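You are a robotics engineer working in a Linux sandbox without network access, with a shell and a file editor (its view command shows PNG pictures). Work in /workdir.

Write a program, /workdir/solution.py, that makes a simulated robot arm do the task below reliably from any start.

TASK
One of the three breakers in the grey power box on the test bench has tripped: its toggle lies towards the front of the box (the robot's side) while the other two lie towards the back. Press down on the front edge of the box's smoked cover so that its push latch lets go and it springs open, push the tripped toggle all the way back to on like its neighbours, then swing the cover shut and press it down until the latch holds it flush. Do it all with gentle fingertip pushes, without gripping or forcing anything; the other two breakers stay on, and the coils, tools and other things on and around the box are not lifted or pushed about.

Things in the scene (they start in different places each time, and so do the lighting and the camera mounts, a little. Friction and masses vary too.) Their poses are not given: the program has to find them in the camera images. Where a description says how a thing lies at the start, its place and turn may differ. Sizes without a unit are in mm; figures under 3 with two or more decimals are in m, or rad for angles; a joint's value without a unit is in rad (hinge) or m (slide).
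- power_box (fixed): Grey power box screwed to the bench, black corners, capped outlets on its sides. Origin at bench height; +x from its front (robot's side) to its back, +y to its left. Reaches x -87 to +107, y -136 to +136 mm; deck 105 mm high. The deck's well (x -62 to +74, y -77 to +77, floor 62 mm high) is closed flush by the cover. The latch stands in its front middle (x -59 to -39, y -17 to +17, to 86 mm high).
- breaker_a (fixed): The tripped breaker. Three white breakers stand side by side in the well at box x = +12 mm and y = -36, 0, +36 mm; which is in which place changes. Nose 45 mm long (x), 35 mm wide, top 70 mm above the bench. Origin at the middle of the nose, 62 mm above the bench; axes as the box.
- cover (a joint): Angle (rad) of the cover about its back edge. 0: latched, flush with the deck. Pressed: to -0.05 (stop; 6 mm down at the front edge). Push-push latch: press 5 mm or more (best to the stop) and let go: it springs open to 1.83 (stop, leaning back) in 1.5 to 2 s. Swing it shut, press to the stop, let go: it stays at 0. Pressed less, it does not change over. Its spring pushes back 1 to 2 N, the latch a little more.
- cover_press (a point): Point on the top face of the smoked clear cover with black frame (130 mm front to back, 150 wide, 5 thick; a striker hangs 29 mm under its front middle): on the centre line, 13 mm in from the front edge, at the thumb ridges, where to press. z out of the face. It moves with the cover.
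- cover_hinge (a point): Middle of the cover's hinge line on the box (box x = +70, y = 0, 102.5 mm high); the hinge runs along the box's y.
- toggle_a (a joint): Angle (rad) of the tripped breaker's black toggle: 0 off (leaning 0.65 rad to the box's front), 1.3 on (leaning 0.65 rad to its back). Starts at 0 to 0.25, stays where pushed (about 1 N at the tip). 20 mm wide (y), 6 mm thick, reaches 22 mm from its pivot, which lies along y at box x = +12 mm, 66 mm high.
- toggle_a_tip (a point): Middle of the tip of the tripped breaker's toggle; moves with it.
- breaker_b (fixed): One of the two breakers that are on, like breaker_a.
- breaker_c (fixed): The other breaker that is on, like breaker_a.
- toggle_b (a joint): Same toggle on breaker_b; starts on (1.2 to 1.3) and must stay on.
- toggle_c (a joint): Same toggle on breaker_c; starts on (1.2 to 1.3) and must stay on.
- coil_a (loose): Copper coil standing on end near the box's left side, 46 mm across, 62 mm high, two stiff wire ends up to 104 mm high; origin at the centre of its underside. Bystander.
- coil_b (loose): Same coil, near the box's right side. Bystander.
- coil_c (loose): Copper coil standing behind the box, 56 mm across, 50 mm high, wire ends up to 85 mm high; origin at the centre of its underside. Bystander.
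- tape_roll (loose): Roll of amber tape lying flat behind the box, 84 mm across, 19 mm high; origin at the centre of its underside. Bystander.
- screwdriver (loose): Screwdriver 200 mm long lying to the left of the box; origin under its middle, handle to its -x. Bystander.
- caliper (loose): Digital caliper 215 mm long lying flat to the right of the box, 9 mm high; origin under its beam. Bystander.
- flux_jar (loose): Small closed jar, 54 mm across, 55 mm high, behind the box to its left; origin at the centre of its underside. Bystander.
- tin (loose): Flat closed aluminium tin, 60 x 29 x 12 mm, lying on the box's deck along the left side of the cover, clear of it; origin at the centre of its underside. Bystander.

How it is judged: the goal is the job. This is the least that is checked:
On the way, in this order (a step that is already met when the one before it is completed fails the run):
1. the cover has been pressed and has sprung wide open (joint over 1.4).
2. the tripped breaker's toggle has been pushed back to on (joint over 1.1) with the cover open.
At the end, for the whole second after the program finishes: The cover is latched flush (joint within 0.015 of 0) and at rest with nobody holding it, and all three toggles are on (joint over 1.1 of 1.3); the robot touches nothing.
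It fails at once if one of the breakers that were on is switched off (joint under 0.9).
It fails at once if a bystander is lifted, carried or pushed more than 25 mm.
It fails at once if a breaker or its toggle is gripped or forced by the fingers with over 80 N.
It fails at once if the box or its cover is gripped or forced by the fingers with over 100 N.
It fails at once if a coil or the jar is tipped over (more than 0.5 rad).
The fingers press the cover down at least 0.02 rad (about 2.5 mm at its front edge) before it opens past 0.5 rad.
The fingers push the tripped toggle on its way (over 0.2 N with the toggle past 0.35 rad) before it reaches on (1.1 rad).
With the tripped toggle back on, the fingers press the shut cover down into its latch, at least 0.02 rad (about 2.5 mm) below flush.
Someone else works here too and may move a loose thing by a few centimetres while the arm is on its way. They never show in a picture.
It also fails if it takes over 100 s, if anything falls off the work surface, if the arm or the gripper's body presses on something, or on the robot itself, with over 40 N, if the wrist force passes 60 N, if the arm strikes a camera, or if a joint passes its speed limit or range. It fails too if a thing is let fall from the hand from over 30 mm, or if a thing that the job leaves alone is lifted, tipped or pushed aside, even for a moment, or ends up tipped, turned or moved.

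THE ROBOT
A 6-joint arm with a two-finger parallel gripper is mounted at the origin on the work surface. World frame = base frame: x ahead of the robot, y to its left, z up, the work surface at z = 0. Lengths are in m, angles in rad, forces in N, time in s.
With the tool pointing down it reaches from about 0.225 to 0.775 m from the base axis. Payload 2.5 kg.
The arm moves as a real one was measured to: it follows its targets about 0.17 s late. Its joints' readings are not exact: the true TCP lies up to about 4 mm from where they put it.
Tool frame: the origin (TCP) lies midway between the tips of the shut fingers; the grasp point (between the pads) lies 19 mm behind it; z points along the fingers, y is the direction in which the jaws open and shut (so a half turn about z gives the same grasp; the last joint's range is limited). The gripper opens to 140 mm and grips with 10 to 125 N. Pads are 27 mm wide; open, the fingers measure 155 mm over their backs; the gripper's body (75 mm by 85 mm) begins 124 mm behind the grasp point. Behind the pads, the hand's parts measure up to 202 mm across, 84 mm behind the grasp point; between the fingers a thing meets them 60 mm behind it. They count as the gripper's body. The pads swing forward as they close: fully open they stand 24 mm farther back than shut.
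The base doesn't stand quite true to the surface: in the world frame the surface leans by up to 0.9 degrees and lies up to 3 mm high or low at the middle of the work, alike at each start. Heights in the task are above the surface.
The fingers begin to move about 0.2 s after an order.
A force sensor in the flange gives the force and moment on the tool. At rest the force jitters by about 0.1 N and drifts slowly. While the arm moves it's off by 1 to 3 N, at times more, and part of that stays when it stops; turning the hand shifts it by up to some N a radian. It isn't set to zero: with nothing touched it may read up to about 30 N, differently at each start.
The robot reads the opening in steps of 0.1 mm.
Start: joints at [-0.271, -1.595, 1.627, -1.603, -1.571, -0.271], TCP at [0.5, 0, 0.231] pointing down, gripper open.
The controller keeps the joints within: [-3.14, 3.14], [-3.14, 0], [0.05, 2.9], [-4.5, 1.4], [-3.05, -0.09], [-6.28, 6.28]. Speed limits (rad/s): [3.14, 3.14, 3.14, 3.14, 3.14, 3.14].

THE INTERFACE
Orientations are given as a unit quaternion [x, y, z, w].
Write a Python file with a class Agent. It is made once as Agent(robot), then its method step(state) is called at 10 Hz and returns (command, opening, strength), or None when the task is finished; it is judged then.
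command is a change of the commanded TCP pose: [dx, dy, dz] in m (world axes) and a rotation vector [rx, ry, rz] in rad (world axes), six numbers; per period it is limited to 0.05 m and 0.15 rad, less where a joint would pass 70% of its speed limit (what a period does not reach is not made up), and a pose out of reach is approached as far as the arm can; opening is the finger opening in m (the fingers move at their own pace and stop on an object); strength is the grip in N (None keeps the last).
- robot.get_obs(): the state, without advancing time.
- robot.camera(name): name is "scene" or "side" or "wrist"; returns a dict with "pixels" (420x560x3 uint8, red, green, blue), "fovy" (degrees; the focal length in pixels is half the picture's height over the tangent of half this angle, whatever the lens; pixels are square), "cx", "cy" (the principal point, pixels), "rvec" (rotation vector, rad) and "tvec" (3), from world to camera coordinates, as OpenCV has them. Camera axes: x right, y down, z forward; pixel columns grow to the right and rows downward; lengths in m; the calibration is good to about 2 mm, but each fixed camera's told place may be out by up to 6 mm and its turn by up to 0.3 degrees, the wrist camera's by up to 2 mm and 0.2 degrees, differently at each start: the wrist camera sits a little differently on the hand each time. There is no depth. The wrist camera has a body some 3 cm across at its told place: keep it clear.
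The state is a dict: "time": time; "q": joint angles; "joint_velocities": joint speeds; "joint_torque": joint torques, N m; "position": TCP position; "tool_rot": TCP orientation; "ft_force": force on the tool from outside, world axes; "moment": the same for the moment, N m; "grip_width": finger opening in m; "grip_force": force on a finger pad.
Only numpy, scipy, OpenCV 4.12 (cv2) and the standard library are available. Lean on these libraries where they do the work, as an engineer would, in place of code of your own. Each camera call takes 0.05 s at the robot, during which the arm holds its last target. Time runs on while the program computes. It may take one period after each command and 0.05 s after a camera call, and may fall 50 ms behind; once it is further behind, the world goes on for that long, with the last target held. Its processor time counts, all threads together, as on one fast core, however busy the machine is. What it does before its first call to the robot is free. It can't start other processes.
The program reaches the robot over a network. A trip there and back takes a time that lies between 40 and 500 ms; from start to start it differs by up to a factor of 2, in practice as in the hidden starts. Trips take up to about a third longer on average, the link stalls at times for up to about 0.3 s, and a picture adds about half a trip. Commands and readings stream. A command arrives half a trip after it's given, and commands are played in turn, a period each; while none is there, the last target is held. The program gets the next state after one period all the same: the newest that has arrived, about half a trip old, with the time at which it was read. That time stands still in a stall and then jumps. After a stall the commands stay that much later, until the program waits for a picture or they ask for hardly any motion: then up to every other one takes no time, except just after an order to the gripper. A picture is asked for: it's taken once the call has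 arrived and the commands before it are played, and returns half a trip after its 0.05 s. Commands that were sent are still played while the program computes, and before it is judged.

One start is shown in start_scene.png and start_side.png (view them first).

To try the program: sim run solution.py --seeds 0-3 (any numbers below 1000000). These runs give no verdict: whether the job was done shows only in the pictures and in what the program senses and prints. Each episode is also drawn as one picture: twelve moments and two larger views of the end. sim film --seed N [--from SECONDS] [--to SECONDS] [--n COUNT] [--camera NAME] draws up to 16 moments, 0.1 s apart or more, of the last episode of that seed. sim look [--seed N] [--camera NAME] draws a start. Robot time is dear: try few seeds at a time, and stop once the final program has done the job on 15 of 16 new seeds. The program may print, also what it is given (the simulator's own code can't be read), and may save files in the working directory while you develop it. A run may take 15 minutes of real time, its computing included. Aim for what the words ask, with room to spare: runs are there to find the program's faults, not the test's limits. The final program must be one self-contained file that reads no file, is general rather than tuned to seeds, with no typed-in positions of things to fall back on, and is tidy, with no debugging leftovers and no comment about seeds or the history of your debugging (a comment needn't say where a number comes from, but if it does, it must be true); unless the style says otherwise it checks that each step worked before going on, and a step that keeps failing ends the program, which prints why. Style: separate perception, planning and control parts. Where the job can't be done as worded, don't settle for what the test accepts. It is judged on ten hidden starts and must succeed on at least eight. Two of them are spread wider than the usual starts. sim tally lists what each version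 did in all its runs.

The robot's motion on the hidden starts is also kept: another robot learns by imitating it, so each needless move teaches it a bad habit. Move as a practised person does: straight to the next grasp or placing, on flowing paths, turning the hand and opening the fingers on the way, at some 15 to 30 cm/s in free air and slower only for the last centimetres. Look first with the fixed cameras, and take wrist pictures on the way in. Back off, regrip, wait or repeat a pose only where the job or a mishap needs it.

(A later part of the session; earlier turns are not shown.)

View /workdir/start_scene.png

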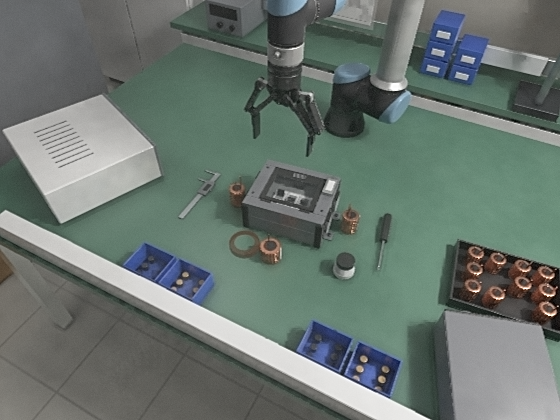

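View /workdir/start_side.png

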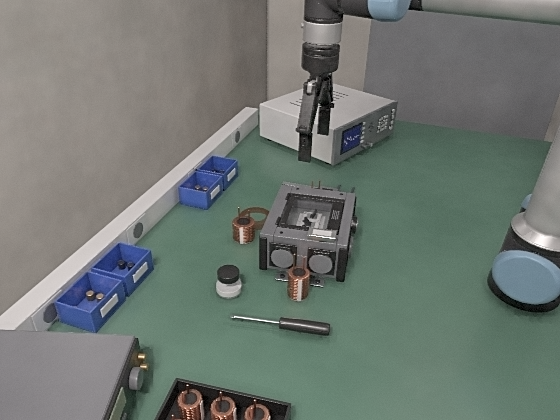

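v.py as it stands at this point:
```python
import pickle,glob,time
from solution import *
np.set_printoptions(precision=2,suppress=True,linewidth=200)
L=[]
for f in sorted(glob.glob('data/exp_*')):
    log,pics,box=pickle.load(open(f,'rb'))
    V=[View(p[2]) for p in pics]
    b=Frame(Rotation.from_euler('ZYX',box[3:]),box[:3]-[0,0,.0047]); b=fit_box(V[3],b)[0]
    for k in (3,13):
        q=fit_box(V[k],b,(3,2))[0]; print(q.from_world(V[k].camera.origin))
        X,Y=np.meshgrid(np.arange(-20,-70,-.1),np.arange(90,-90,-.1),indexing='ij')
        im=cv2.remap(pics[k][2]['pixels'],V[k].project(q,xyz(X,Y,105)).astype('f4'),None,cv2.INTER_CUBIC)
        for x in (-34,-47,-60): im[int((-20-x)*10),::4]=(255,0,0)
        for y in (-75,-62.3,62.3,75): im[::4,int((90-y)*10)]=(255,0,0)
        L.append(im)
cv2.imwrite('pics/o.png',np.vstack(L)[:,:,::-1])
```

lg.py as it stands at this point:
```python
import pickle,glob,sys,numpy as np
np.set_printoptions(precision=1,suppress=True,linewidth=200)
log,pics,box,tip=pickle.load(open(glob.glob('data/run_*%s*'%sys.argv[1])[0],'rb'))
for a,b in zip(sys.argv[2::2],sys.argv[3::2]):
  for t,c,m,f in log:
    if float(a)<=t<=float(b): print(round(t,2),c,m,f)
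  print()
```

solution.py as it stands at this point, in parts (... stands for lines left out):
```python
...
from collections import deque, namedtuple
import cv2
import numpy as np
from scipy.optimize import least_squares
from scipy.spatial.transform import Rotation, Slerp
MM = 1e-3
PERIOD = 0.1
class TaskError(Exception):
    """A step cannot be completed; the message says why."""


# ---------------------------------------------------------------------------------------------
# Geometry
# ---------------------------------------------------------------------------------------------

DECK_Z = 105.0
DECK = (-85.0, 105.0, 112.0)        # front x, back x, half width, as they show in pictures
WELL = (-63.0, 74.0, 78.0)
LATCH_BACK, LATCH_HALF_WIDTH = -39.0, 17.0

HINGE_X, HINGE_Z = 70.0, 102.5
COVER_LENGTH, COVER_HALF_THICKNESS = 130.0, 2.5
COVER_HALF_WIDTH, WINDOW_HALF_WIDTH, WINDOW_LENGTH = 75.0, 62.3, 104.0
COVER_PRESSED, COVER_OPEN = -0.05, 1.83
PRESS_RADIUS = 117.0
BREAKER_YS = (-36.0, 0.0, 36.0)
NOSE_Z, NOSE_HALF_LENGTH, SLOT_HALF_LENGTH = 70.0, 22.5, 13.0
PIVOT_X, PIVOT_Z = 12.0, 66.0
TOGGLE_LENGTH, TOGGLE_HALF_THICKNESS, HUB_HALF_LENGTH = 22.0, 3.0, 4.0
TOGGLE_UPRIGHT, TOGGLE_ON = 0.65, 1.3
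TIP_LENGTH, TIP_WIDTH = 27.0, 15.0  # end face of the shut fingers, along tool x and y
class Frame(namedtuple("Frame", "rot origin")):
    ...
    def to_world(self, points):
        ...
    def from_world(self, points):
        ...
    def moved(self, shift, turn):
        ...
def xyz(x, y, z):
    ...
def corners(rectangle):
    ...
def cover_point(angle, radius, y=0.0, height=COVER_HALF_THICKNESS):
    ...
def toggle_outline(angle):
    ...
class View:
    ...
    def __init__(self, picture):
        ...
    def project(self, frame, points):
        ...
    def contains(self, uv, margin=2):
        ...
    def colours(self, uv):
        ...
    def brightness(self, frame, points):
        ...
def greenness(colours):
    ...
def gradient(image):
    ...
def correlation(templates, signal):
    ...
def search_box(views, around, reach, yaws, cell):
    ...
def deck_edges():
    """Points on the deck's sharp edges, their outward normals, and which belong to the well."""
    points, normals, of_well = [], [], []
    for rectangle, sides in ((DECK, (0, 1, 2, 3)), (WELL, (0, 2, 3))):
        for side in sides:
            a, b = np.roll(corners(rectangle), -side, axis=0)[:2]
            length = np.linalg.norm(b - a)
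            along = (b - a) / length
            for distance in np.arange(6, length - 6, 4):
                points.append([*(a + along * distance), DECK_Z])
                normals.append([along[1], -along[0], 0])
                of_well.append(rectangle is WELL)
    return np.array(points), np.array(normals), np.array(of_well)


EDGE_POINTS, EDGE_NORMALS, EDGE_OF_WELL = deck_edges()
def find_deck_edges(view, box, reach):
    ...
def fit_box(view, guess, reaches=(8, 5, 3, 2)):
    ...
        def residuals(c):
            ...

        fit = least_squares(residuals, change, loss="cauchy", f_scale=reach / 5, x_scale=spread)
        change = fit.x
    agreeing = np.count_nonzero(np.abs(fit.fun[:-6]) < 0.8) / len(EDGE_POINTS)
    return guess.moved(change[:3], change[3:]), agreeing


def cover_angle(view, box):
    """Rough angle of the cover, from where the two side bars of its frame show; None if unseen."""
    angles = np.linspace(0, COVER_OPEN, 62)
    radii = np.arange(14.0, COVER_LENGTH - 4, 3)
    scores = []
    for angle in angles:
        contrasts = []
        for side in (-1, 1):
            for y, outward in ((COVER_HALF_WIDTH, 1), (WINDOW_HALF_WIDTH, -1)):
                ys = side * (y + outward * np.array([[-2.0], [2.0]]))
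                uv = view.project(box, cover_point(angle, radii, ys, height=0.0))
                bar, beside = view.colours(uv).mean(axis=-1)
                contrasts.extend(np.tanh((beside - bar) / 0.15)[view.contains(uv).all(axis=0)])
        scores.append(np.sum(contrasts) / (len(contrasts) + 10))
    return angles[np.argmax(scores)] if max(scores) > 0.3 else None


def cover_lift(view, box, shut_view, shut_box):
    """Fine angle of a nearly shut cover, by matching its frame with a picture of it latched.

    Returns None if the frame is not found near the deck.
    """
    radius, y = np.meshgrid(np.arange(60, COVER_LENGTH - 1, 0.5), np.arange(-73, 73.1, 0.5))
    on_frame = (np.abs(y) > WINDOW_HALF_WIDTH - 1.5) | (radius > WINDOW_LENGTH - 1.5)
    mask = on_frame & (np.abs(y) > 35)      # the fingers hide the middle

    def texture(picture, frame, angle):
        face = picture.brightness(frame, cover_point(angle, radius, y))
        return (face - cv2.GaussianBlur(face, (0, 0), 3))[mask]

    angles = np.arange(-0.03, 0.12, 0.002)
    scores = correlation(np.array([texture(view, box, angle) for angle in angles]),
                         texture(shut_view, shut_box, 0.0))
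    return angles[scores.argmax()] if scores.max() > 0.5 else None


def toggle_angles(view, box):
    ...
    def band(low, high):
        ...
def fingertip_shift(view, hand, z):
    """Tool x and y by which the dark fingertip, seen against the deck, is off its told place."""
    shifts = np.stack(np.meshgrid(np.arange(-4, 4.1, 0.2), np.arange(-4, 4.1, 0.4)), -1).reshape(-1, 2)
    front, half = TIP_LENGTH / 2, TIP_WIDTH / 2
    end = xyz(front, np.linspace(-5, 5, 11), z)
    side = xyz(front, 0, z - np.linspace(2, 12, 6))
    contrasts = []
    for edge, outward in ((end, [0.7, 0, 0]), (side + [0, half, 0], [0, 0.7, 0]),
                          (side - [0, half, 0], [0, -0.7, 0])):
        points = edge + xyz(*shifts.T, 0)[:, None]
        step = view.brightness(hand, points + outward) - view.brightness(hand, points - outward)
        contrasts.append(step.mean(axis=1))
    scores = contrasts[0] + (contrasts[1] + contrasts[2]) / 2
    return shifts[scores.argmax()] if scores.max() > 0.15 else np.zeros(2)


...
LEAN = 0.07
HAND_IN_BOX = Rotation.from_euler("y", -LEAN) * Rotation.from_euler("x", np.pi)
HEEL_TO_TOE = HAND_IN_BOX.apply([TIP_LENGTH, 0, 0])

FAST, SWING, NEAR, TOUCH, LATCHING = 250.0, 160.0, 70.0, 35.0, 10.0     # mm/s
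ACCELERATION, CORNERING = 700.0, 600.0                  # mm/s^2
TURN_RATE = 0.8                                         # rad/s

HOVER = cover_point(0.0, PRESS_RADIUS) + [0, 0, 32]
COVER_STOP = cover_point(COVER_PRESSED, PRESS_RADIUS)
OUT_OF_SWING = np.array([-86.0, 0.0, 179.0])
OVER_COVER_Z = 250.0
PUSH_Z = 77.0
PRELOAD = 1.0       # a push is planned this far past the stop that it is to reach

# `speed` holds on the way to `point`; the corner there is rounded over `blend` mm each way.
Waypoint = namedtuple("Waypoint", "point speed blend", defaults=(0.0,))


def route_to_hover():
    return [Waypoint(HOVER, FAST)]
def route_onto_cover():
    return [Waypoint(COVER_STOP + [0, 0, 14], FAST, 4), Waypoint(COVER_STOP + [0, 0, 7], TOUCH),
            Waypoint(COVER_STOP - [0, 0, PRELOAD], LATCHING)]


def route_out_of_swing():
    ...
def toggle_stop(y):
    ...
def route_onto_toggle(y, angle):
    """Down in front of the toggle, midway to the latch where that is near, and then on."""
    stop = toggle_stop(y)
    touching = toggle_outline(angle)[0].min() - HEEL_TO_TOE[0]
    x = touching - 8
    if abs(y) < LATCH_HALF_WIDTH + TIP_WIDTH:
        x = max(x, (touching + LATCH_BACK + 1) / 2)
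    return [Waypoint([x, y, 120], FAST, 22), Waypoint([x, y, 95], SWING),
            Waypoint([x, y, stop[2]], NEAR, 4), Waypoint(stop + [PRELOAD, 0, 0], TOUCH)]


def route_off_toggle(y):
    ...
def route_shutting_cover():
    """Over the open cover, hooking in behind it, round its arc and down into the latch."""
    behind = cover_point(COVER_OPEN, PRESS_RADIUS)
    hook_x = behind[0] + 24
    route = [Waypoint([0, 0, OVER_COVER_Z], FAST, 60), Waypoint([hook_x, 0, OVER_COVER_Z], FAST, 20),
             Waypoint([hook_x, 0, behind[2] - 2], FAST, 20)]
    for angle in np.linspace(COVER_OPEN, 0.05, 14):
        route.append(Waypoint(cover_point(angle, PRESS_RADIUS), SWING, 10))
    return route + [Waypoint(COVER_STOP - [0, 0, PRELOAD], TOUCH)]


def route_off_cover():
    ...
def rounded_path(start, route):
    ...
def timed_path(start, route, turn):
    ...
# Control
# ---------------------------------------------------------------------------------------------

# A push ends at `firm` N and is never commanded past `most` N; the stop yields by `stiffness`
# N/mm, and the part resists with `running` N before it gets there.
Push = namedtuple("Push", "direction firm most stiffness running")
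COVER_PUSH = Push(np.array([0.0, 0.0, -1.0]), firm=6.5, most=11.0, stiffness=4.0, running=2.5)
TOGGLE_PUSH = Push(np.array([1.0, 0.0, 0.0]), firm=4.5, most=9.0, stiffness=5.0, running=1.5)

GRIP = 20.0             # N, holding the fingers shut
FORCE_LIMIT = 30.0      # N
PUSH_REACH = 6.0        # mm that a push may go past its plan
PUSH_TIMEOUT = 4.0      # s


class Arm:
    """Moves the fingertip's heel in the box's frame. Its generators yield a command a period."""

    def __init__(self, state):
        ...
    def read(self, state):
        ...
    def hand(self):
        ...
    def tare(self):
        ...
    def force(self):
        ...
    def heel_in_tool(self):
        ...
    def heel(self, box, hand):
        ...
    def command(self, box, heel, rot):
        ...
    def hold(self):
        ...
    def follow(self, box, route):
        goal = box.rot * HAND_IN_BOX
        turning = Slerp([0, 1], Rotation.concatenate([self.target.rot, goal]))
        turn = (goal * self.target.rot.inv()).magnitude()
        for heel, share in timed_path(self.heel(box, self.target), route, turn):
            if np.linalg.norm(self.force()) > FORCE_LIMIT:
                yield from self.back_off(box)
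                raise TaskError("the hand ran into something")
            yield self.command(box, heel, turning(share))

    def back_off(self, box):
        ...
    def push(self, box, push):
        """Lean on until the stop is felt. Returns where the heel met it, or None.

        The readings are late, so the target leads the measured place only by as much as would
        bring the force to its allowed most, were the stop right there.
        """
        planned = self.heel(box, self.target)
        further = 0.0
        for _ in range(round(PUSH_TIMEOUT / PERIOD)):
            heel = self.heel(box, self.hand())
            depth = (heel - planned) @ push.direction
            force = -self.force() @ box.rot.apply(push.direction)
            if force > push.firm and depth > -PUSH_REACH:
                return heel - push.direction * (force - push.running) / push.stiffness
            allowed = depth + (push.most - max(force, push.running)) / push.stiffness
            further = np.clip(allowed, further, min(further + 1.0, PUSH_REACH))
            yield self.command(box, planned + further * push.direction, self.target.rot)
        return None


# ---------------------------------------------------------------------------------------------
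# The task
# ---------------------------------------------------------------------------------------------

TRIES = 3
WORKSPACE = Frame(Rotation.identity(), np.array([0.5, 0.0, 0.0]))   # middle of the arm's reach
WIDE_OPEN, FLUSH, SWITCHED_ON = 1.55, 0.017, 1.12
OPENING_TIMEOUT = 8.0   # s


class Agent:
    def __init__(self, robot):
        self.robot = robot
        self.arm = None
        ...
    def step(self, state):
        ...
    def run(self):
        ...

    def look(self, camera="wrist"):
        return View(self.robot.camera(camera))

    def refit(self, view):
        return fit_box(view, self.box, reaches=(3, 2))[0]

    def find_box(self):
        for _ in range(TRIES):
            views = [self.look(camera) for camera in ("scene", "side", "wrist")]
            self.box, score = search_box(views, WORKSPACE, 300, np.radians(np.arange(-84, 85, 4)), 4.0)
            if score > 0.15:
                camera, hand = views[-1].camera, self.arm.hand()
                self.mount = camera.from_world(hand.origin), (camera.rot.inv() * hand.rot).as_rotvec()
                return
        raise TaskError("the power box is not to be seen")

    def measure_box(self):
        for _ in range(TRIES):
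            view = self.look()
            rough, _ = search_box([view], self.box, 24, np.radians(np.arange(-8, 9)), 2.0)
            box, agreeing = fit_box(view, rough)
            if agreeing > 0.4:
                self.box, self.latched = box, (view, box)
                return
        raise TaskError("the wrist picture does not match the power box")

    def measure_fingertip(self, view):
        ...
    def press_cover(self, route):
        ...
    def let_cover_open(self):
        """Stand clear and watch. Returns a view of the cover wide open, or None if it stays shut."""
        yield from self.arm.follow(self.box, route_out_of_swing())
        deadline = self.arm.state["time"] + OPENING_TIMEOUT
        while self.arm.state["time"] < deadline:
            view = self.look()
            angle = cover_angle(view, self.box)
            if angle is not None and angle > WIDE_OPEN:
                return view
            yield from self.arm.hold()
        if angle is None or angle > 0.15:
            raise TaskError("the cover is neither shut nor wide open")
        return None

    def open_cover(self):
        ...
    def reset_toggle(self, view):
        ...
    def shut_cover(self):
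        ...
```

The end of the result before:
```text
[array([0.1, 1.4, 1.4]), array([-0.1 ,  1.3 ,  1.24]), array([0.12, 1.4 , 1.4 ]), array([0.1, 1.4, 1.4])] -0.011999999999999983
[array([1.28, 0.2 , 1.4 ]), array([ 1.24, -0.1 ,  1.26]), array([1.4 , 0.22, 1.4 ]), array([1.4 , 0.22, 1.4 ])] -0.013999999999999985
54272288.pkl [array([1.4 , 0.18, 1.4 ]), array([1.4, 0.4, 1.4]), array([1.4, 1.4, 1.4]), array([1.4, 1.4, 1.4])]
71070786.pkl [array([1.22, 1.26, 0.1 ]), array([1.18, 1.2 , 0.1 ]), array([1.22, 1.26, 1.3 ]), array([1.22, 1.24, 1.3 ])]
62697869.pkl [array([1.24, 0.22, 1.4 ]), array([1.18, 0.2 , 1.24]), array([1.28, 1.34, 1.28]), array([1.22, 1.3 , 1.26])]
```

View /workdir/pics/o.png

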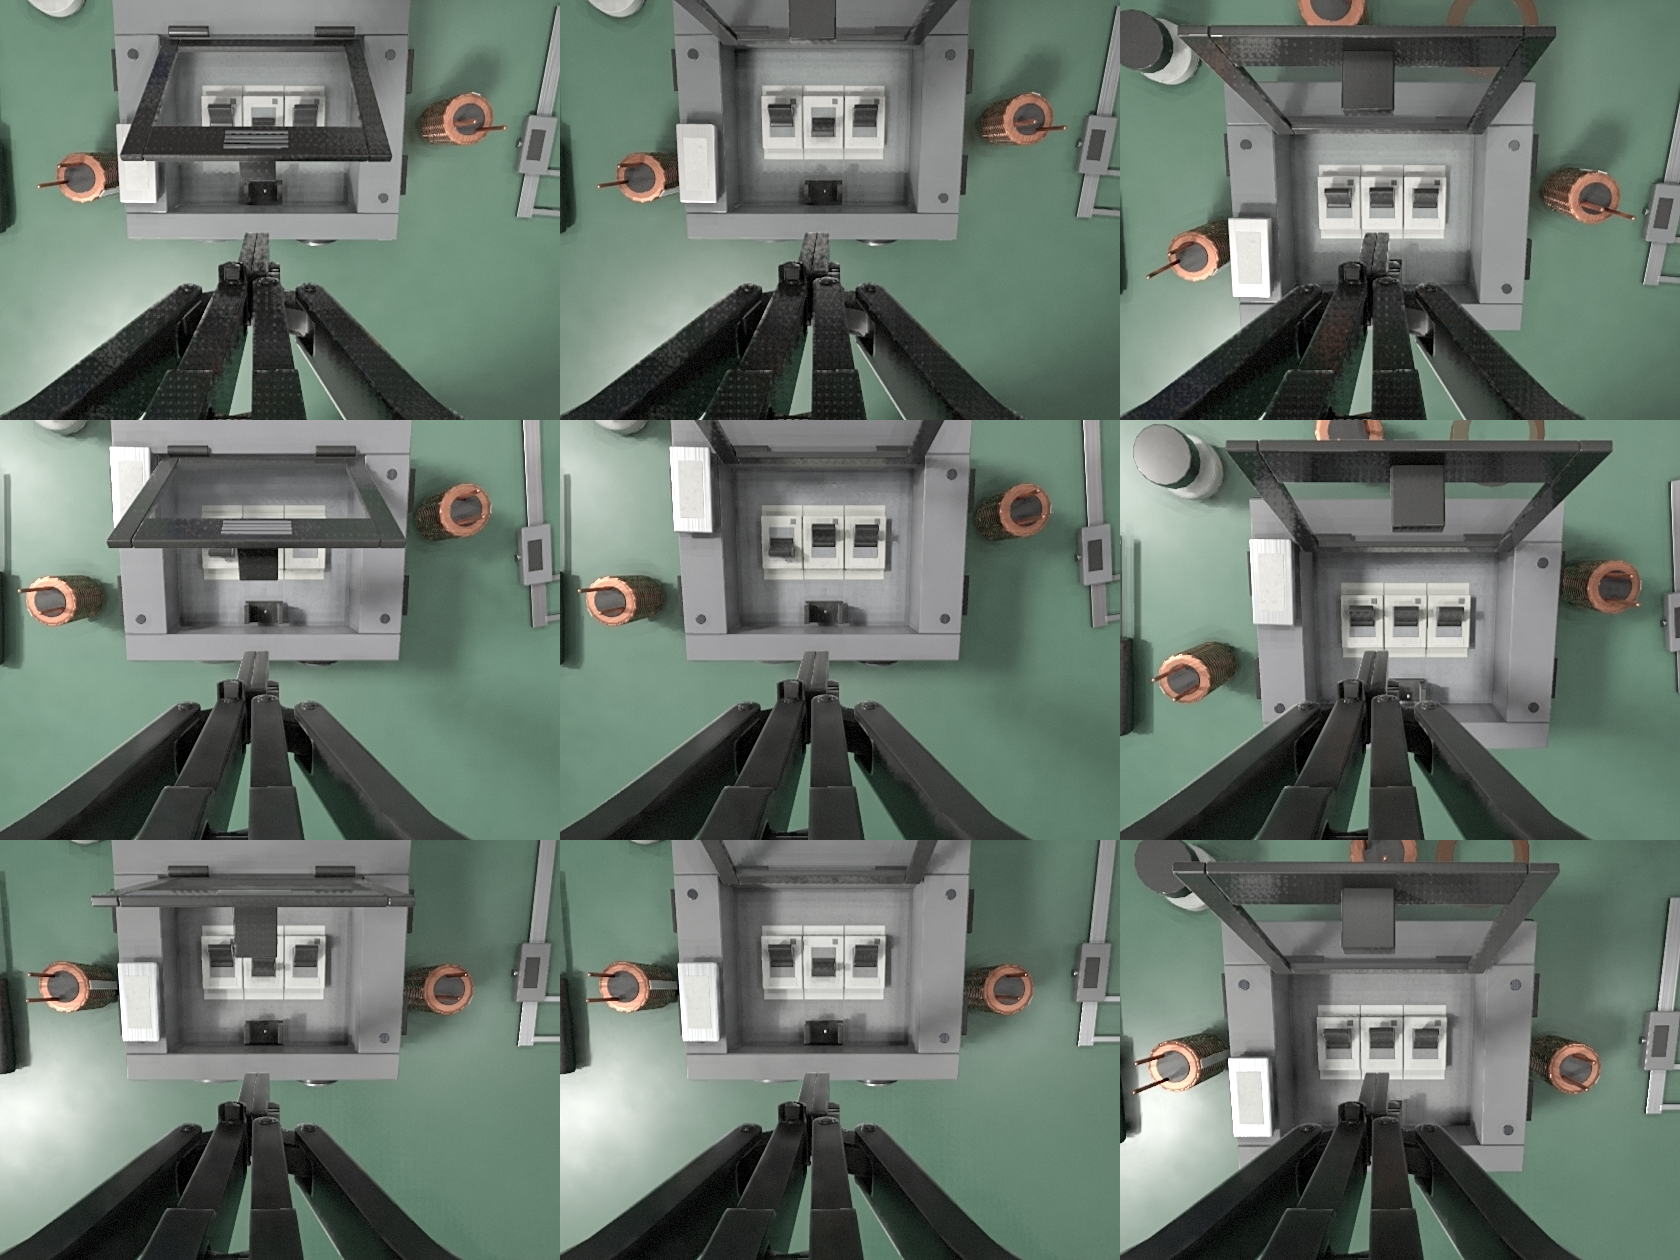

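```bash
cd /workdir; cat > tail2.py <<'E'
_A=Agent
class Agent(_A):
    def run(s):
        s.find_box()
        yield from s.arm.follow(s.box, route_to_hover())
        s.measure_box()
        for pre,hold,slow in ((-2.5,2,0),(-.3,2,0),(1.,2,0),(5,2,0),(1.5,20,0),(1.5,2,1)):
            if pre!=-.3: v=yield from s.open_cover()
            if pre==-2.5: s.measure_fingertip(v)
            yield from s.arm.follow(s.box,[Waypoint([-22,0,190],FAST,20)]+route_shutting_cover()[:-1]+[Waypoint(COVER_STOP-[0,0,pre],TOUCH)])
            for i in range(hold): yield from s.arm.hold()
            v=s.look(); a=cover_lift(v,s.refit(v),*s.latched); s.arm.read(s.robot.get_obs()); F=s.arm.force()
            yield from s.arm.follow(s.box,[Waypoint(COVER_STOP+[0,0,8],5 if slow else FAST)]+route_off_cover())
            L=[]
            for i in range(2):
                v=s.look(); L.append(cover_lift(v,s.refit(v),*s.latched)); yield from s.arm.hold()
            print(pre,hold,slow,'pressed',a,F.round(1),L)
            if pre==-2.5: yield from s.let_cover_open()
E
sed -i 's/OUT_OF_SWING = np.array(\[-86.0/OUT_OF_SWING = np.array([-81.0/; s/np.arange(-0.03, 0.12, 0.002)/np.arange(-0.08, 0.12, 0.001)/' solution.py
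cat solution.py tail.py tail2.py > dbg.py; sed -i 's/np.arange(-0.08, 0.12, 0.001)/np.arange(-0.03, 0.12, 0.002)/' solution.py; sim run dbg.py --seeds 4
```

```text
seed 4: ran (42.64 s, 3.54 s of it while the program computed)
  peaks (forces smoothed over 0.04 s; joint_speed as a share of its limit): {'wrist_N': 17.53, 'joint_speed': 0.26}
  printed:
    -2.5 2 0 pressed -0.017999999999999947 [ 0.2 -0.2  0.7] [None, None]
    -0.3 2 0 pressed -0.038999999999999965 [0.3 1.2 1.7] [np.float64(-0.015999999999999945), np.float64(-0.01099999999999994)]
    Stopped: the cover is neither shut nor wide open.
    61801449.pkl box [496.67  12.64  -4.42] [-462.69    1.02   -1.07] tip [-1.   -1.6   2.41]
     | search_box@0.0 0.404 0.357 fit=0.693 | push@5.4 (0.5, array([-46.86,  -0.05, 101.77])) | cover_angle@6.2 None 0.3 0.27 0.3 0.36 1.14 1.83 | fingertip_shift@10.4 [-1.  -1.6] fit=0.615 | cover_lift@14.8 -0.018 fit=0.459 None fit=0.463 None | cover_angle@19.8 0.6 0.15 1.83 fit=0.615 | cover_lift@25.5 -0.039 fit=0.645 -0.016 fit=0.689 -0.011 | push@31.9 (1.1, array([-46.82,  -0.02,  98.94])) | cover_angle@32.7 None None None None None None None None None None None None
seed 4 drawn, picture: /workdir/pics/film_13_4.png
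1 run
```

```bash
cd /workdir; cat > v.py <<'E'
import pickle,glob,sys
from solution import *
log,pics,box,tip=pickle.load(open(glob.glob('data/run_*61801449*')[0],'rb')); b=Frame(*box)
V=[View(p[2]) for p in pics]
for k in range(3,len(V)): print(k,round(pics[k][3]['time'],1),b.from_world(V[k].camera.origin).round(),cover_lift(V[k],fit_box(V[k],b,(3,2))[0],V[3],b))
L=[]
for f in sorted(glob.glob('data/run_*')):
    log,pics,box,tip=pickle.load(open(f,'rb')); b=Frame(*box)
    for p in pics[3:]:
        v=View(p[2]); a=cover_angle(v,b)
        if a is not None and a>1.55 and b.from_world(v.camera.origin)[0]<10:
            X,Y=np.meshgrid(np.arange(-30,-70,-.1),np.arange(25,-25,-.1),indexing='ij')
            L.append(cv2.remap(p[2]['pixels'],v.project(b,xyz(X,Y,86)).astype('f4'),None,cv2.INTER_CUBIC))
cv2.imwrite('pics/o.png',(255*(np.hstack(L[:4])/255)**.6).astype('u1')[:,:,::-1])
E
python3 v.py; python3 lg.py 61801449 30 32.5
```

View /workdir/pics/o.png

```text
3 3.4 [ 35. -10. 380.] 2.7755575615628914e-17
4 6.9 [  1. -11. 403.] 0.0800000000000001
5 7.5 [ -4. -11. 412.] 0.09400000000000011
6 8.2 [ -4. -11. 412.] 0.11200000000000013
7 8.9 [ -4. -11. 412.] 0.11800000000000013
8 9.6 [ -4. -11. 412.] None
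9 10.3 [ -4. -11. 412.] None
10 11.0 [ -4. -11. 412.] None
11 15.4 [ 31. -13. 335.] -0.017999999999999988
12 17.0 [ 31. -13. 361.] None
13 18.2 [ 31. -13. 370.] None
14 20.4 [  2. -13. 403.] None
15 21.0 [ -3. -13. 412.] None
16 21.7 [ -3. -13. 412.] None
17 26.1 [ 31. -13. 333.] -0.03
18 27.7 [ 31. -13. 361.] -0.015999999999999986
19 28.9 [ 31. -13. 370.] -0.009999999999999981
20 33.3 [  2. -13. 403.] -0.00799999999999998
21 34.0 [ -3. -13. 411.] -0.00799999999999998
22 34.7 [ -3. -13. 411.] -0.005999999999999978
23 35.4 [ -3. -13. 411.] -0.005999999999999978
24 36.1 [ -3. -13. 411.] -0.005999999999999978
25 36.8 [ -3. -13. 411.] -0.00799999999999998
26 37.3 [ -3. -13. 411.] -0.003999999999999976
27 38.1 [ -3. -13. 411.] -0.005999999999999978
28 38.8 [ -3. -13. 411.] -0.005999999999999978
29 39.5 [ -3. -13. 411.] -0.00799999999999998
30 40.2 [ -3. -13. 411.] -0.003999999999999976
31 40.9 [ -3. -13. 411.] -0.005999999999999978
30.02 [-47.    0.  104.8] [-46.9   0.  136.6] [-0.  -0.2  0.3]
30.14 [-47.   -0.  103.8] [-46.8   0.  132.1] [-0.6 -0.3  0.8]
30.24 [-47.    0.  102.8] [-46.8   0.  124. ] [0.7 0.7 0.6]
30.33 [-47.    0.  101.9] [-47.   -0.  116.3] [-0.7  0.9 -1.2]
30.43 [-47.    0.  100.9] [-47.   -0.  110.9] [ 0.4  0.1 -1.2]
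30.53 [-47.   -0.   99.9] [-47.   -0.  107.2] [-0.4 -0.1 -0.1]
30.64 [-47.    0.   98.9] [-47.   -0.  105.3] [-0.6  0.7  0. ]
30.74 [-47.    0.   98.1] [-47.   -0.  104.1] [-0.4  0.6  0.3]
30.83 [-47.    0.   98.1] [-47.   -0.  103.1] [-0.7  0.6  0.7]
30.93 [-47.    0.   98.1] [-47.   -0.  102.1] [-0.5  0.3  0.5]
31.04 [-47.    0.   98.1] [-47.   -0.  101.1] [-1.3 -0.3  0.7]
31.12 [-47.    0.   98.1] [-46.9  -0.  100.3] [-0.3 -0.6  0.9]
31.21 [-47.    0.   97.4] [-46.9  -0.   99.5] [-0.5 -0.5  1.5]
31.32 [-47.   -0.   96.6] [-46.9  -0.   98.7] [-0.7 -0.9  2.4]
31.43 [-47.    0.   96.5] [-46.9  -0.   98.4] [-1.3 -1.2  3.4]
31.53 [-47.    0.   96.5] [-46.9  -0.   98.4] [-1.5 -1.5  3.8]
31.62 [-47.    0.   96.5] [-46.9  -0.   98.3] [-1.1 -0.9  3.6]
31.74 [-47.    0.   96.5] [-46.9  -0.   98.2] [-2.  -1.2  4.4]
31.83 [-47.    0.   96.5] [-46.9  -0.   97.8] [-2.2 -1.6  6.1]
31.93 [-47.    0.   99.8] [-46.8  -0.   97.5] [-3.5 -2.   9. ]
32.01 [-47.   0. 109.] [-46.8  -0.   97.4] [-4.  -2.4  9.7]
32.13 [-49.7   0.  122.9] [-46.8  -0.   97.2] [-4.7 -2.4 10.1]
32.23 [-57.3   0.  137.4] [-46.8  -0.   97.2] [-4.8 -2.8 10.5]
32.33 [-67.3  -0.  155. ] [-46.8  -0.   97.2] [-4.6 -2.4 10.5]
32.43 [-74.9  -0.  168.3] [-46.9  -0.   97.6] [-2.9 -2.3  7.5]
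```

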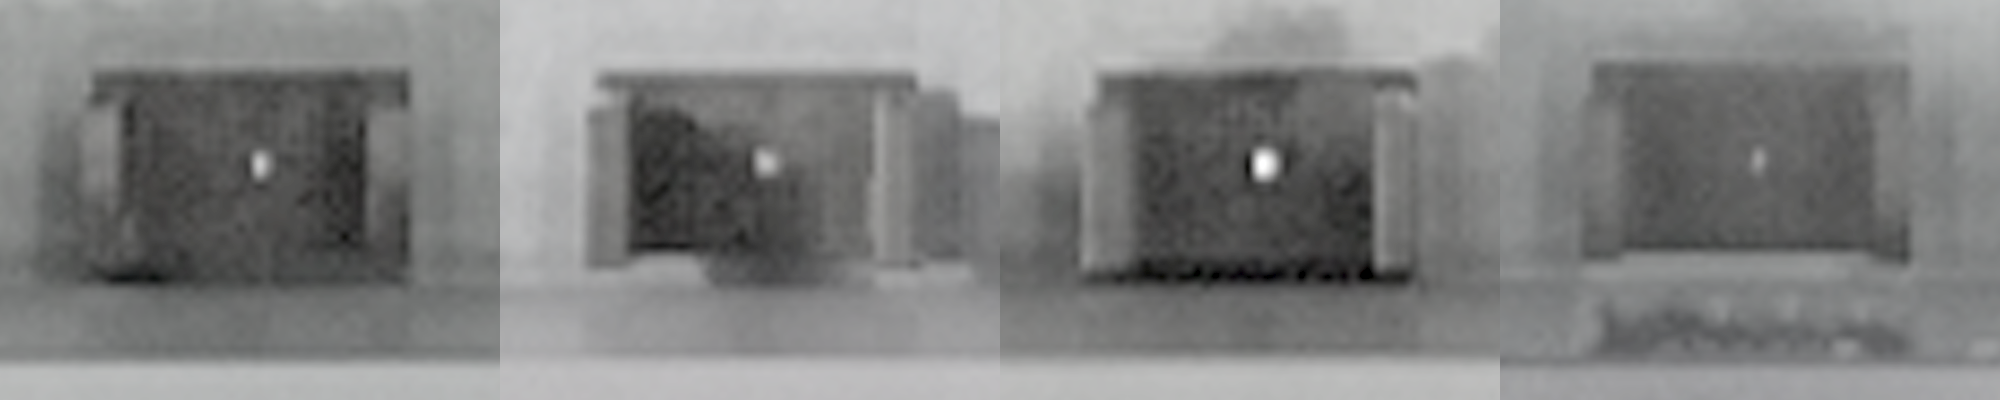

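```bash
cd /workdir; python3 - <<'E'
s=open('solution.py').read()
def rep(a,b):
    global s
    assert a in s,a
    s=s.replace(a,b)
rep('''def cover_angle(view, box):
    """Rough angle of the cover, from where the two side bars of its frame show; None if unseen."""''',
'''def cover_angle(view, box):
    """Rough angle of a raised cover, from the dark side bars of its frame; None if unseen."""''')
rep('''        if angle is None or angle > 0.15:
            raise TaskError("the cover is neither shut nor wide open")
        return None
''','''        if not self.is_flush(view):
            raise TaskError("the cover is neither shut nor wide open")
        return None
''')
rep('''            view = self.look()
            lift = cover_lift(view, self.refit(view), *self.latched)
            if lift is not None and abs(lift) < FLUSH:
                return
            if (yield from self.let_cover_open()) is None:
                return
''','''            if self.is_flush(self.look()) or (yield from self.let_cover_open()) is None:
                return
''')
rep('''    def find_box(self):''','''    def is_flush(self, view):
        lift = cover_lift(view, self.refit(view), *self.latched)
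        return lift is not None and abs(lift) < FLUSH

    def find_box(self):''')
rep("PRELOAD = 1.0       # a push is planned this far past the stop that it is to reach",
    "COVER_PRELOAD, TOGGLE_PRELOAD = 1.5, 0.5    # a push is planned this far past its stop")
rep("COVER_STOP - [0, 0, PRELOAD]","COVER_STOP - [0, 0, COVER_PRELOAD]")
rep("stop + [PRELOAD, 0, 0]","stop + [TOGGLE_PRELOAD, 0, 0]")
rep("firm=4.5, most=9.0, stiffness=5.0, running=1.5","firm=5.0, most=10.0, stiffness=7.0, running=2.5")
rep("if force > push.firm and depth > -PUSH_REACH:","if force > (push.firm if depth > -ARRIVED else push.most):")
rep("PUSH_TIMEOUT = 4.0      # s","ARRIVED = 2.0           # mm short of a push's plan; before that, drag can feel like the stop\nPUSH_TIMEOUT = 4.0      # s")
rep("    front, half = TIP_LENGTH / 2, TIP_WIDTH / 2\n","    front, half = TIP_LENGTH / 2 - 1.0, TIP_WIDTH / 2      # the toe shows a little short\n")
rep("touching = toggle_outline(angle)[0].min() - HEEL_TO_TOE[0]","touching = toggle_outline(max(angle - TOGGLE_DOUBT, 0.0))[0].min() - HEEL_TO_TOE[0]")
rep("PUSH_Z = 77.0\n","PUSH_Z = 77.0\nTOGGLE_DOUBT = 0.2      # rad by which shine and shadow may overstate a toggle's angle\n")
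open('solution.py','w').write(s)
E
cat > tail2.py <<'E'
_A=Agent
class Agent(_A):
    def run(s):
        s.find_box()
        yield from s.arm.follow(s.box, route_to_hover())
        s.measure_box()
        for pre,hold,slow in ((5,20,0),(1.5,2,1),(1.5,25,0),(1.5,2,0)):
            v=yield from s.open_cover()
            if pre==5: s.measure_fingertip(v)
            yield from s.arm.follow(s.box,[Waypoint([-22,0,190],FAST,20)]+route_shutting_cover()[:-1]+[Waypoint(COVER_STOP-[0,0,pre],TOUCH)])
            for i in range(hold): yield from s.arm.hold()
            v=s.look(); a=cover_lift(v,s.refit(v),*s.latched); s.arm.read(s.robot.get_obs()); F=s.arm.force()
            yield from s.arm.follow(s.box,[Waypoint(COVER_STOP+[0,0,8],5 if slow else FAST)]+route_off_cover())
            L=[]
            for i in range(3):
                v=s.look(); L.append(cover_lift(v,s.refit(v),*s.latched)); yield from s.arm.hold()
            print(s.arm.state['time'],pre,hold,slow,'pressed',a,F.round(1),np.round(L,3))
    def step(s,st):
        if st['time']>95: s.script=iter(())
        return super().step(st)
E
sed 's/np.arange(-0.03, 0.12, 0.002)/np.arange(-0.09, 0.12, 0.001)/; s/^OPENING_TIMEOUT = 8.0/OPENING_TIMEOUT = 6.0/' solution.py | cat - tail.py tail2.py > dbg.py; sim run dbg.py --seeds 4
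```

```text
seed 4: ran (54.38 s, 3.95 s of it while the program computed)
  peaks (forces smoothed over 0.04 s; joint_speed as a share of its limit): {'wrist_N': 22.09, 'joint_speed': 0.26}
  printed:
    22.025 5 20 0 pressed -0.07299999999999998 [-7.3  1.8 20.8] [-0.008 -0.01  -0.01 ]
    Stopped: the cover's latch does not let go.
    00592963.pkl box [496.67  12.64  -4.42] [-462.69    1.02   -1.07] tip [-0.2  -1.6   2.18]
     | search_box@0.0 0.404 0.357 fit=0.693 | push@5.5 (0.5, array([-46.83,  -0.07, 101.86])) | cover_angle@6.2 None 0.27 0.27 0.3 0.24 1.05 1.83 | fingertip_shift@10.4 [-0.2 -1.6] fit=0.568 | cover_lift@16.7 -0.073 fit=0.642 -0.008 fit=0.716 -0.01 fit=0.703 -0.01 | push@24.3 (0.92, array([-46.85,  -0.02,  98.75])) | cover_angle@25.1 None None None None None None 0.18 None None fit=0.632 | cover_lift@31.4 -0.01 | push@34.5 (0.71, array([-46.84,  -0.03,  99.06])) | cover_angle@35.3 None None None None None None None None None fit=0.632 | cover_lift@41.6 -0.01 | push@44.7 (0.6, array([-46.85,  -0.04,  99.1 ])) | cover_angle@45.5 None None None None None None None None 0.18 fit=0.625 | cover_lift@51.7 -0.011
seed 4 drawn, picture: /workdir/pics/film_14_4.png
1 run
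```

```bash
cd /workdir; cat > tail2.py <<'E'
_A=Agent
class Agent(_A):
    def run(s):
        s.find_box()
        yield from s.arm.follow(s.box, route_to_hover())
        s.measure_box()
        v=yield from s.open_cover()
        s.measure_fingertip(v)
        s.arm.tare()
        R=route_shutting_cover()[:-3]
        yield from s.arm.follow(s.box,[Waypoint([-22,0,190],FAST,20)]+R+[Waypoint(cover_point(.22,117),SWING),Waypoint(cover_point(.1,117),5),Waypoint(COVER_STOP-[0,0,2],5)])
        for i in range(10): yield from s.arm.hold()
        yield from s.arm.follow(s.box,[Waypoint(COVER_STOP+[0,0,8],2.5)]+route_off_cover())
        for i in range(3):
            v=s.look(); cover_lift(v,s.refit(v),*s.latched); yield from s.arm.hold()
        yield from s.arm.follow(s.box,route_onto_cover()+[Waypoint(COVER_STOP-[0,0,5],5)])
        for i in range(20): yield from s.arm.hold()
        yield from s.let_cover_open()
E
sed 's/np.arange(-0.03, 0.12, 0.002)/np.arange(-0.09, 0.12, 0.001)/; s/^OPENING_TIMEOUT = 8.0/OPENING_TIMEOUT = 5.0/' solution.py | cat - tail.py tail2.py > dbg.py; sim run dbg.py --seeds 5 | tee out.txt; python3 lg.py $(grep -o '[0-9]*.pkl' out.txt) 13 27 | awk 'NR%2==0'
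```

```text
seed 5: ran (40.34 s, 2.67 s of it while the program computed)
  peaks (forces smoothed over 0.04 s; joint_speed as a share of its limit): {'wrist_N': 24.46, 'joint_speed': 0.22}
  printed:
    56563736.pkl box [533.17  22.9   -3.68] [-150.53    0.22   -8.95] tip [ 1.2  -0.4   2.06]
     | search_box@0.0 0.445 0.377 fit=0.699 | push@4.9 (0.4, array([-46.85,  -0.01, 101.21])) | cover_angle@5.7 0.33 0.33 0.39 1.11 1.83 | fingertip_shift@8.2 [ 1.2 -0.4] fit=0.639 | cover_lift@24.4 -0.013 fit=0.706 -0.012 fit=0.699 -0.012 | cover_angle@32.9 0.33 0.39 0.36 0.39 0.39 0.36 0.33 0.33 0.33 fit=0.605 | cover_lift@38.4 -0.013
seed 5 drawn, picture: /workdir/pics/film_15_5.png
1 run
13.16 [-44.8   0.  124. ] [-44.2  -0.  127. ] [ 0.2 -0.5  1.3]
13.35 [-45.   0. 123.] [-44.3  -0.  126. ] [ 0.5 -0.6  1.2]
13.56 [-45.2   0.  122. ] [-44.5  -0.  125. ] [ 0.2 -0.8  1.2]
13.76 [-45.4  -0.  121.1] [-44.7  -0.  124. ] [ 0.6 -1.1  1.2]
13.96 [-45.5  -0.  120.1] [-44.9  -0.  123. ] [ 0.5 -0.7  1.5]
14.16 [-45.7  -0.  119.1] [-45.1  -0.  122.1] [ 0.2 -0.8  1.5]
14.35 [-45.9   0.  118.1] [-45.2  -0.  121.1] [ 0.4 -0.4  1. ]
14.55 [-46.1  -0.  117.1] [-45.4  -0.1 120.1] [ 0.1 -0.7  1.7]
14.76 [-46.2   0.  116.1] [-45.6  -0.1 119.1] [ 0.4 -1.1  1.9]
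14.96 [-46.2  -0.  115.1] [-45.7  -0.1 118.1] [ 0.3 -0.4  2.3]
15.16 [-46.3  -0.  114.1] [-45.9  -0.1 117.2] [-0.1 -0.7  1.8]
15.26 [-46.3   0.  113.1] [-46.   -0.1 116.7] [-0.5 -0.7  1.8]
15.56 [-46.4  -0.  112.1] [-46.1  -0.1 115.2] [-0.4 -0.5  1.4]
15.74 [-46.4   0.  111.1] [-46.1  -0.1 114.4] [-0.4 -0.8  1.1]
15.96 [-46.4  -0.  110.1] [-46.2  -0.1 113.4] [-0.9 -0.6  1.5]
16.16 [-46.5   0.  109.1] [-46.3  -0.1 112.4] [-0.8 -1.1  1.6]
16.36 [-46.5  -0.  108.1] [-46.4  -0.1 111.4] [-0.7 -1.   1.5]
16.55 [-46.6   0.  107.1] [-46.4  -0.1 110.4] [-0.6 -1.2  1.8]
16.75 [-46.6   0.  106.1] [-46.5  -0.1 109.4] [-1.3 -1.   2.3]
16.96 [-46.6  -0.  105.1] [-46.5  -0.1 108.4] [-1.4 -1.1  2.5]
17.16 [-46.7   0.  104.1] [-46.6  -0.1 107.4] [-1.2 -1.1  2.9]
17.37 [-46.7   0.  103.2] [-46.6  -0.1 106.3] [-1.5 -0.8  2.4]
17.56 [-46.8   0.  102.2] [-46.6  -0.1 105.4] [-1.2 -1.   1.9]
17.74 [-46.8  -0.  101.2] [-46.7  -0.1 104.5] [-1.1 -1.   1. ]
17.96 [-46.9   0.  100.2] [-46.7  -0.1 103.4] [-0.9 -1.   0.7]
18.16 [-46.9  -0.   99.2] [-46.7  -0.1 102.4] [-0.8 -1.4  1.2]
18.35 [-46.9   0.   98.2] [-46.7  -0.1 101.4] [-0.2 -0.7  1.8]
18.56 [-47.    0.   97.4] [-46.7  -0.1 100.5] [ 0.  -0.8  2.4]
18.75 [-47.    0.   97.1] [-46.7  -0.1  99.5] [-0.1 -1.1  2.1]
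18.96 [-47.    0.   97.1] [-46.7  -0.1  98.5] [-0.4 -0.4  4. ]
19.16 [-47.    0.   97.1] [-46.7  -0.1  97.9] [-1.7 -0.9  7.3]
19.36 [-47.    0.   97.1] [-46.6  -0.1  97.7] [-2.2 -0.9  8. ]
19.56 [-47.    0.   97.1] [-46.6  -0.1  97.6] [-1.8 -1.1  8. ]
19.75 [-47.    0.   97.3] [-46.6  -0.1  97.6] [-1.6 -1.   8.4]
19.96 [-47.   -0.   97.6] [-46.6  -0.1  97.6] [-2.3 -1.1  8. ]
20.16 [-47.    0.   98.1] [-46.6  -0.1  97.6] [-2.1 -1.4  8.1]
20.37 [-47.   -0.   98.6] [-46.6  -0.1  97.7] [-2.  -1.   7.6]
20.56 [-47.   -0.   99.1] [-46.7  -0.1  98. ] [-0.9 -1.4  6.8]
20.76 [-47.    0.   99.6] [-46.7  -0.1  98.4] [-0.2 -1.   4.6]
20.96 [-47.    0.  100.1] [-46.7  -0.1  98.8] [ 0.2 -1.4  3.2]
21.16 [-47.   -0.  100.6] [-46.8  -0.1  99.2] [ 0.7 -1.   1.9]
21.36 [-47.   -0.  101.1] [-46.8  -0.1  99.6] [ 0.9 -0.8  2.1]
21.54 [-47.   -0.  101.6] [-46.8  -0.1 100.1] [ 0.9 -0.8  1.7]
21.76 [-47.   0. 102.] [-46.8  -0.1 100.6] [ 0.6 -0.6  1.5]
21.95 [-47.   -0.  102.5] [-46.8  -0.1 101.1] [ 0.8 -0.9  1.2]
22.16 [-47.  -0. 103.] [-46.8  -0.  101.6] [ 0.7 -0.4  1.1]
22.36 [-47.    0.  103.5] [-46.8  -0.  102.1] [ 0.5 -0.3  1.1]
22.56 [-47.   0. 104.] [-46.8  -0.  102.6] [ 0.6 -0.5  1.1]
22.76 [-47.    0.  104.5] [-46.8  -0.  103.1] [ 0.6 -0.5  1.3]
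22.96 [-47.  -0. 105.] [-46.9  -0.  103.5] [-0.  -0.1  0.4]
23.15 [-47.    0.  105.5] [-47.   -0.  103.9] [-0.3 -0.4 -0.1]
23.36 [-47.   0. 106.] [-47.   -0.  104.4] [-0.2 -0.3  0.3]
23.54 [-47.   -0.  106.5] [-47.   -0.  104.9] [-0.5 -0.4 -0.2]
23.75 [-47.   -0.  106.9] [-47.    0.  105.4] [-0.5 -1.  -0.2]
23.96 [-47.   -0.  112.1] [-47.   -0.  105.9] [-0.6 -0.9  0.6]
24.15 [-47.    0.  133.6] [-47.   -0.  106.4] [-0.9 -1.4 -0.2]
24.36 [-47.  -0. 137.] [-47.   -0.  106.9] [-0.8 -0.9 -0.4]
26.83 [-47.  -0. 137.] [-47.   0. 137.] [ 0.1 -0.6 -0.4]
```

```bash
cd /workdir; python3 - <<'E'
s=open('solution.py').read()
def rep(a,b):
    global s
    assert a in s,a
    s=s.replace(a,b)
rep('''            if np.linalg.norm(self.force()) > FORCE_LIMIT:
                yield from self.back_off(box)
''','''            move = box.rot.apply(heel - self.heel(box, self.target))
            if -self.force() @ move > FORCE_LIMIT * np.linalg.norm(move):
                yield from self.back_off(box)
''')
rep("FORCE_LIMIT = 30.0      # N\n","FORCE_LIMIT = 25.0      # N against the direction of travel\n")
rep('''            if self.is_flush(self.look()) or (yield from self.let_cover_open()) is None:
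                return
''','''            stays_flush = self.is_flush(self.look()) and self.is_flush(self.look())
            if stays_flush or (yield from self.let_cover_open()) is None:
                return
''')
rep("1.55, 0.017, 1.12","1.55, 0.02, 1.12")
rep("points.append([*(a + along * distance), DECK_Z])","points.append([*(a + along * distance), DECK_Z - BEVEL])")
rep("DECK_Z = 105.0\n","DECK_Z, BEVEL = 105.0, 1.0          # the deck's edges show a bevel's depth below its top\n")
open('solution.py','w').write(s)
E
cat solution.py tail.py > dbg.py; sim run dbg.py --seeds 10-17
```

```text
seed 10: ran (20.12 s, 0.87 s of it while the program computed)
  peaks (forces smoothed over 0.04 s; joint_speed as a share of its limit): {'wrist_N': 14.73, 'joint_speed': 0.22}
  printed:
    Done: all three breakers are on and the cover is latched.
    46764671.pkl box [537.27  35.21  -2.95] [-82.18  -0.61  -4.79] tip [-1.   -2.4   1.16]
     | search_box@0.0 0.396 0.4 fit=0.74 | push@4.3 (0.31, array([-46.88,  -0.04, 100.12])) | cover_angle@5.1 0.27 0.33 0.33 0.33 0.36 0.72 0.21 1.83 | fingertip_shift@8.3 [-1.  -2.4] fit=0.598 | toggle_angles@8.3 [1.26 0.08 1.4 ] | push@11.8 (1.3, array([-9.92,  0.01, 74.83])) fit=0.507 | toggle_angles@12.7 [1.4 1.4 1.4] | push@17.1 (0.5, array([-46.54,  -0.08,  99.34])) fit=0.716 | cover_lift@17.6 -0.012 fit=0.753 -0.01
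seed 11: ran (21.48 s, 0.87 s of it while the program computed)
  peaks (forces smoothed over 0.04 s; joint_speed as a share of its limit): {'wrist_N': 12.7, 'joint_speed': 0.21}
  printed:
    Done: all three breakers are on and the cover is latched.
    12663395.pkl box [483.91 -56.11  -2.38] [-314.03   -4.45   -5.6 ] tip [-1.6  -0.4   1.31]
     | search_box@0.0 0.325 0.362 fit=0.757 | push@5.1 (0.4, array([-46.84,  -0.01, 100.49])) | cover_angle@5.9 0.27 0.27 0.9 1.71 | fingertip_shift@7.8 [-1.6 -0.4] fit=0.517 | toggle_angles@7.8 [1.4  1.4  0.26] | push@12.1 (1.81, array([-9.87, 36.05, 74.79])) fit=0.51 | toggle_angles@13.0 [1.4 1.4 1.4] | push@18.0 (1.12, array([-46.47,  -0.08,  99.12])) fit=0.73 | cover_lift@18.5 -0.01 fit=0.713 -0.01
seed 12: ran (21.18 s, 0.87 s of it while the program computed)
  peaks (forces smoothed over 0.04 s; joint_speed as a share of its limit): {'wrist_N': 10.09, 'joint_speed': 0.2}
  printed:
    Done: all three breakers are on and the cover is latched.
    68118270.pkl box [500.64  97.78  -1.58] [-96.01   9.59  -1.68] tip [ 0.6  -1.2  -1.41]
     | search_box@0.0 0.377 0.368 fit=0.699 | push@5.6 (0.99, array([-46.84,  -0.02,  97.84])) | cover_angle@6.4 None None 0.69 0.12 1.8 | fingertip_shift@8.6 [ 0.6 -1.2] fit=0.618 | toggle_angles@8.6 [0.14 1.14 1.18] | push@12.1 (1.1, array([-10.37, -35.97,  74.95])) fit=0.554 | toggle_angles@13.0 [1.28 1.2  1.22] | push@17.9 (1.01, array([-46.46,  -0.08,  99.05])) fit=0.605 | cover_lift@18.4 -0.01 fit=0.72 -0.01
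seed 13: ran (21.35 s, 0.83 s of it while the program computed)
  peaks (forces smoothed over 0.04 s; joint_speed as a share of its limit): {'wrist_N': 12.14, 'joint_speed': 0.18}
  printed:
    Done: all three breakers are on and the cover is latched.
    42107222.pkl box [462.22 111.26  -2.54] [-168.42    4.4   -12.02] tip [ 0.2  -0.   -0.66]
     | search_box@0.0 0.442 0.362 fit=0.622 | push@5.6 (0.89, array([-46.85,   0.03,  98.37])) | cover_angle@6.4 0.27 0.3 0.48 0.15 1.8 | fingertip_shift@8.8 [ 0.2 -0. ] fit=0.507 | toggle_angles@8.8 [0.24 1.24 1.2 ] | push@12.3 (1.19, array([-10.22, -35.97,  74.9 ])) fit=0.473 | toggle_angles@13.2 [1.36 1.32 1.26] | push@18.0 (0.89, array([-46.47,  -0.  ,  99.27])) fit=0.672 | cover_lift@18.5 -0.01 fit=0.682 -0.014
seed 14: ran (21.0 s, 0.83 s of it while the program computed)
  peaks (forces smoothed over 0.04 s; joint_speed as a share of its limit): {'wrist_N': 12.79, 'joint_speed': 0.23}
  printed:
    Done: all three breakers are on and the cover is latched.
    83253405.pkl box [497.15   0.59  -1.39] [295.62   7.21   4.33] tip [-0.6  -1.2  -0.18]
     | search_box@0.0 0.469 0.38 fit=0.723 | push@5.9 (1.0, array([-46.88,  -0.16,  98.56])) | cover_angle@6.7 None None 0.9 1.74 | fingertip_shift@8.8 [-0.6 -1.2] fit=0.595 | toggle_angles@8.8 [1.18 0.02 1.18] | push@11.9 (0.7, array([-10.83,  -0.05,  74.95])) fit=0.595 | toggle_angles@12.7 [1.22 1.3  1.24] | push@17.4 (0.71, array([-46.53,  -0.24,  99.56])) fit=0.672 | cover_lift@17.9 -0.014 fit=0.703 -0.014
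seed 15: ran (22.24 s, 0.82 s of it while the program computed)
  peaks (forces smoothed over 0.04 s; joint_speed as a share of its limit): {'wrist_N': 10.63, 'joint_speed': 0.3}
  printed:
    Done: all three breakers are on and the cover is latched.
    72736636.pkl box [524.57  28.82  -2.06] [-645.6     3.14   -7.89] tip [ 0.   -3.2  -0.11]
     | search_box@0.0 0.42 0.408 fit=0.693 | push@5.8 (0.92, array([-46.86,   0.04,  98.84])) | cover_angle@6.6 None None 0.96 1.77 | fingertip_shift@8.9 [ 0.  -3.2] fit=0.601 | toggle_angles@8.9 [ 1.24 -0.1   1.16] | push@13.0 (1.8, array([-9.94,  0.11, 74.9 ])) fit=0.564 | toggle_angles@13.9 [1.26 1.26 1.16] | push@18.7 (0.8, array([-46.49,   0.08,  99.35])) fit=0.672 | cover_lift@19.2 -0.018 fit=0.706 -0.012
seed 16: ran (22.81 s, 0.85 s of it while the program computed)
  peaks (forces smoothed over 0.04 s; joint_speed as a share of its limit): {'wrist_N': 10.46, 'joint_speed': 0.23}
  printed:
    Done: all three breakers are on and the cover is latched.
    60828903.pkl box [486.15 -23.04  -0.71] [-51.61   0.45   0.32] tip [-1.2  -1.6  -0.61]
     | search_box@0.0 0.359 0.365 fit=0.699 | push@5.7 (0.98, array([-46.88,  -0.1 ,  98.45])) | cover_angle@6.5 0.24 0.27 0.27 0.6 0.09 1.77 | fingertip_shift@9.9 [-1.2 -1.6] fit=0.591 | toggle_angles@9.9 [0.06 1.18 1.2 ] | push@13.7 (1.3, array([-10.35, -36.02,  74.89])) fit=0.547 | toggle_angles@14.6 [1.4  1.26 1.26] | push@19.3 (0.7, array([-46.56,  -0.14,  99.24])) fit=0.652 | cover_lift@19.8 -0.014 fit=0.672 -0.018
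seed 17: ran (21.6 s, 0.86 s of it while the program computed)
  peaks (forces smoothed over 0.04 s; joint_speed as a share of its limit): {'wrist_N': 11.43, 'joint_speed': 0.18}
  printed:
    Done: all three breakers are on and the cover is latched.
    31560807.pkl box [465.65 -64.08   0.41] [-625.23   -0.45   -3.04] tip [ 1.2  -1.2  -1.42]
     | search_box@0.0 0.367 0.368 fit=0.706 | push@5.6 (1.01, array([-46.84,  -0.02,  97.38])) | cover_angle@6.4 None None None None 0.48 1.17 1.83 | fingertip_shift@9.7 [ 1.2 -1.2] fit=0.581 | toggle_angles@9.7 [1.4  1.4  0.42] | push@13.0 (1.0, array([-10.45,  36.06,  74.95])) fit=0.49 | toggle_angles@13.9 [1.4 1.4 1.4] | push@18.4 (0.59, array([-46.5 ,   0.  ,  99.51])) fit=0.679 | cover_lift@18.9 -0.014 fit=0.659 -0.016
seed 10 drawn, picture: /workdir/pics/film_23_10.png
seed 11 drawn, picture: /workdir/pics/film_23_11.png
seed 12 drawn, picture: /workdir/pics/film_23_12.png
seed 13 drawn, picture: /workdir/pics/film_23_13.png
seed 14 drawn, picture: /workdir/pics/film_23_14.png
seed 15 drawn, picture: /workdir/pics/film_23_15.png
seed 16 drawn, picture: /workdir/pics/film_23_16.png
seed 17 drawn, picture: /workdir/pics/film_23_17.png
8 run
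```

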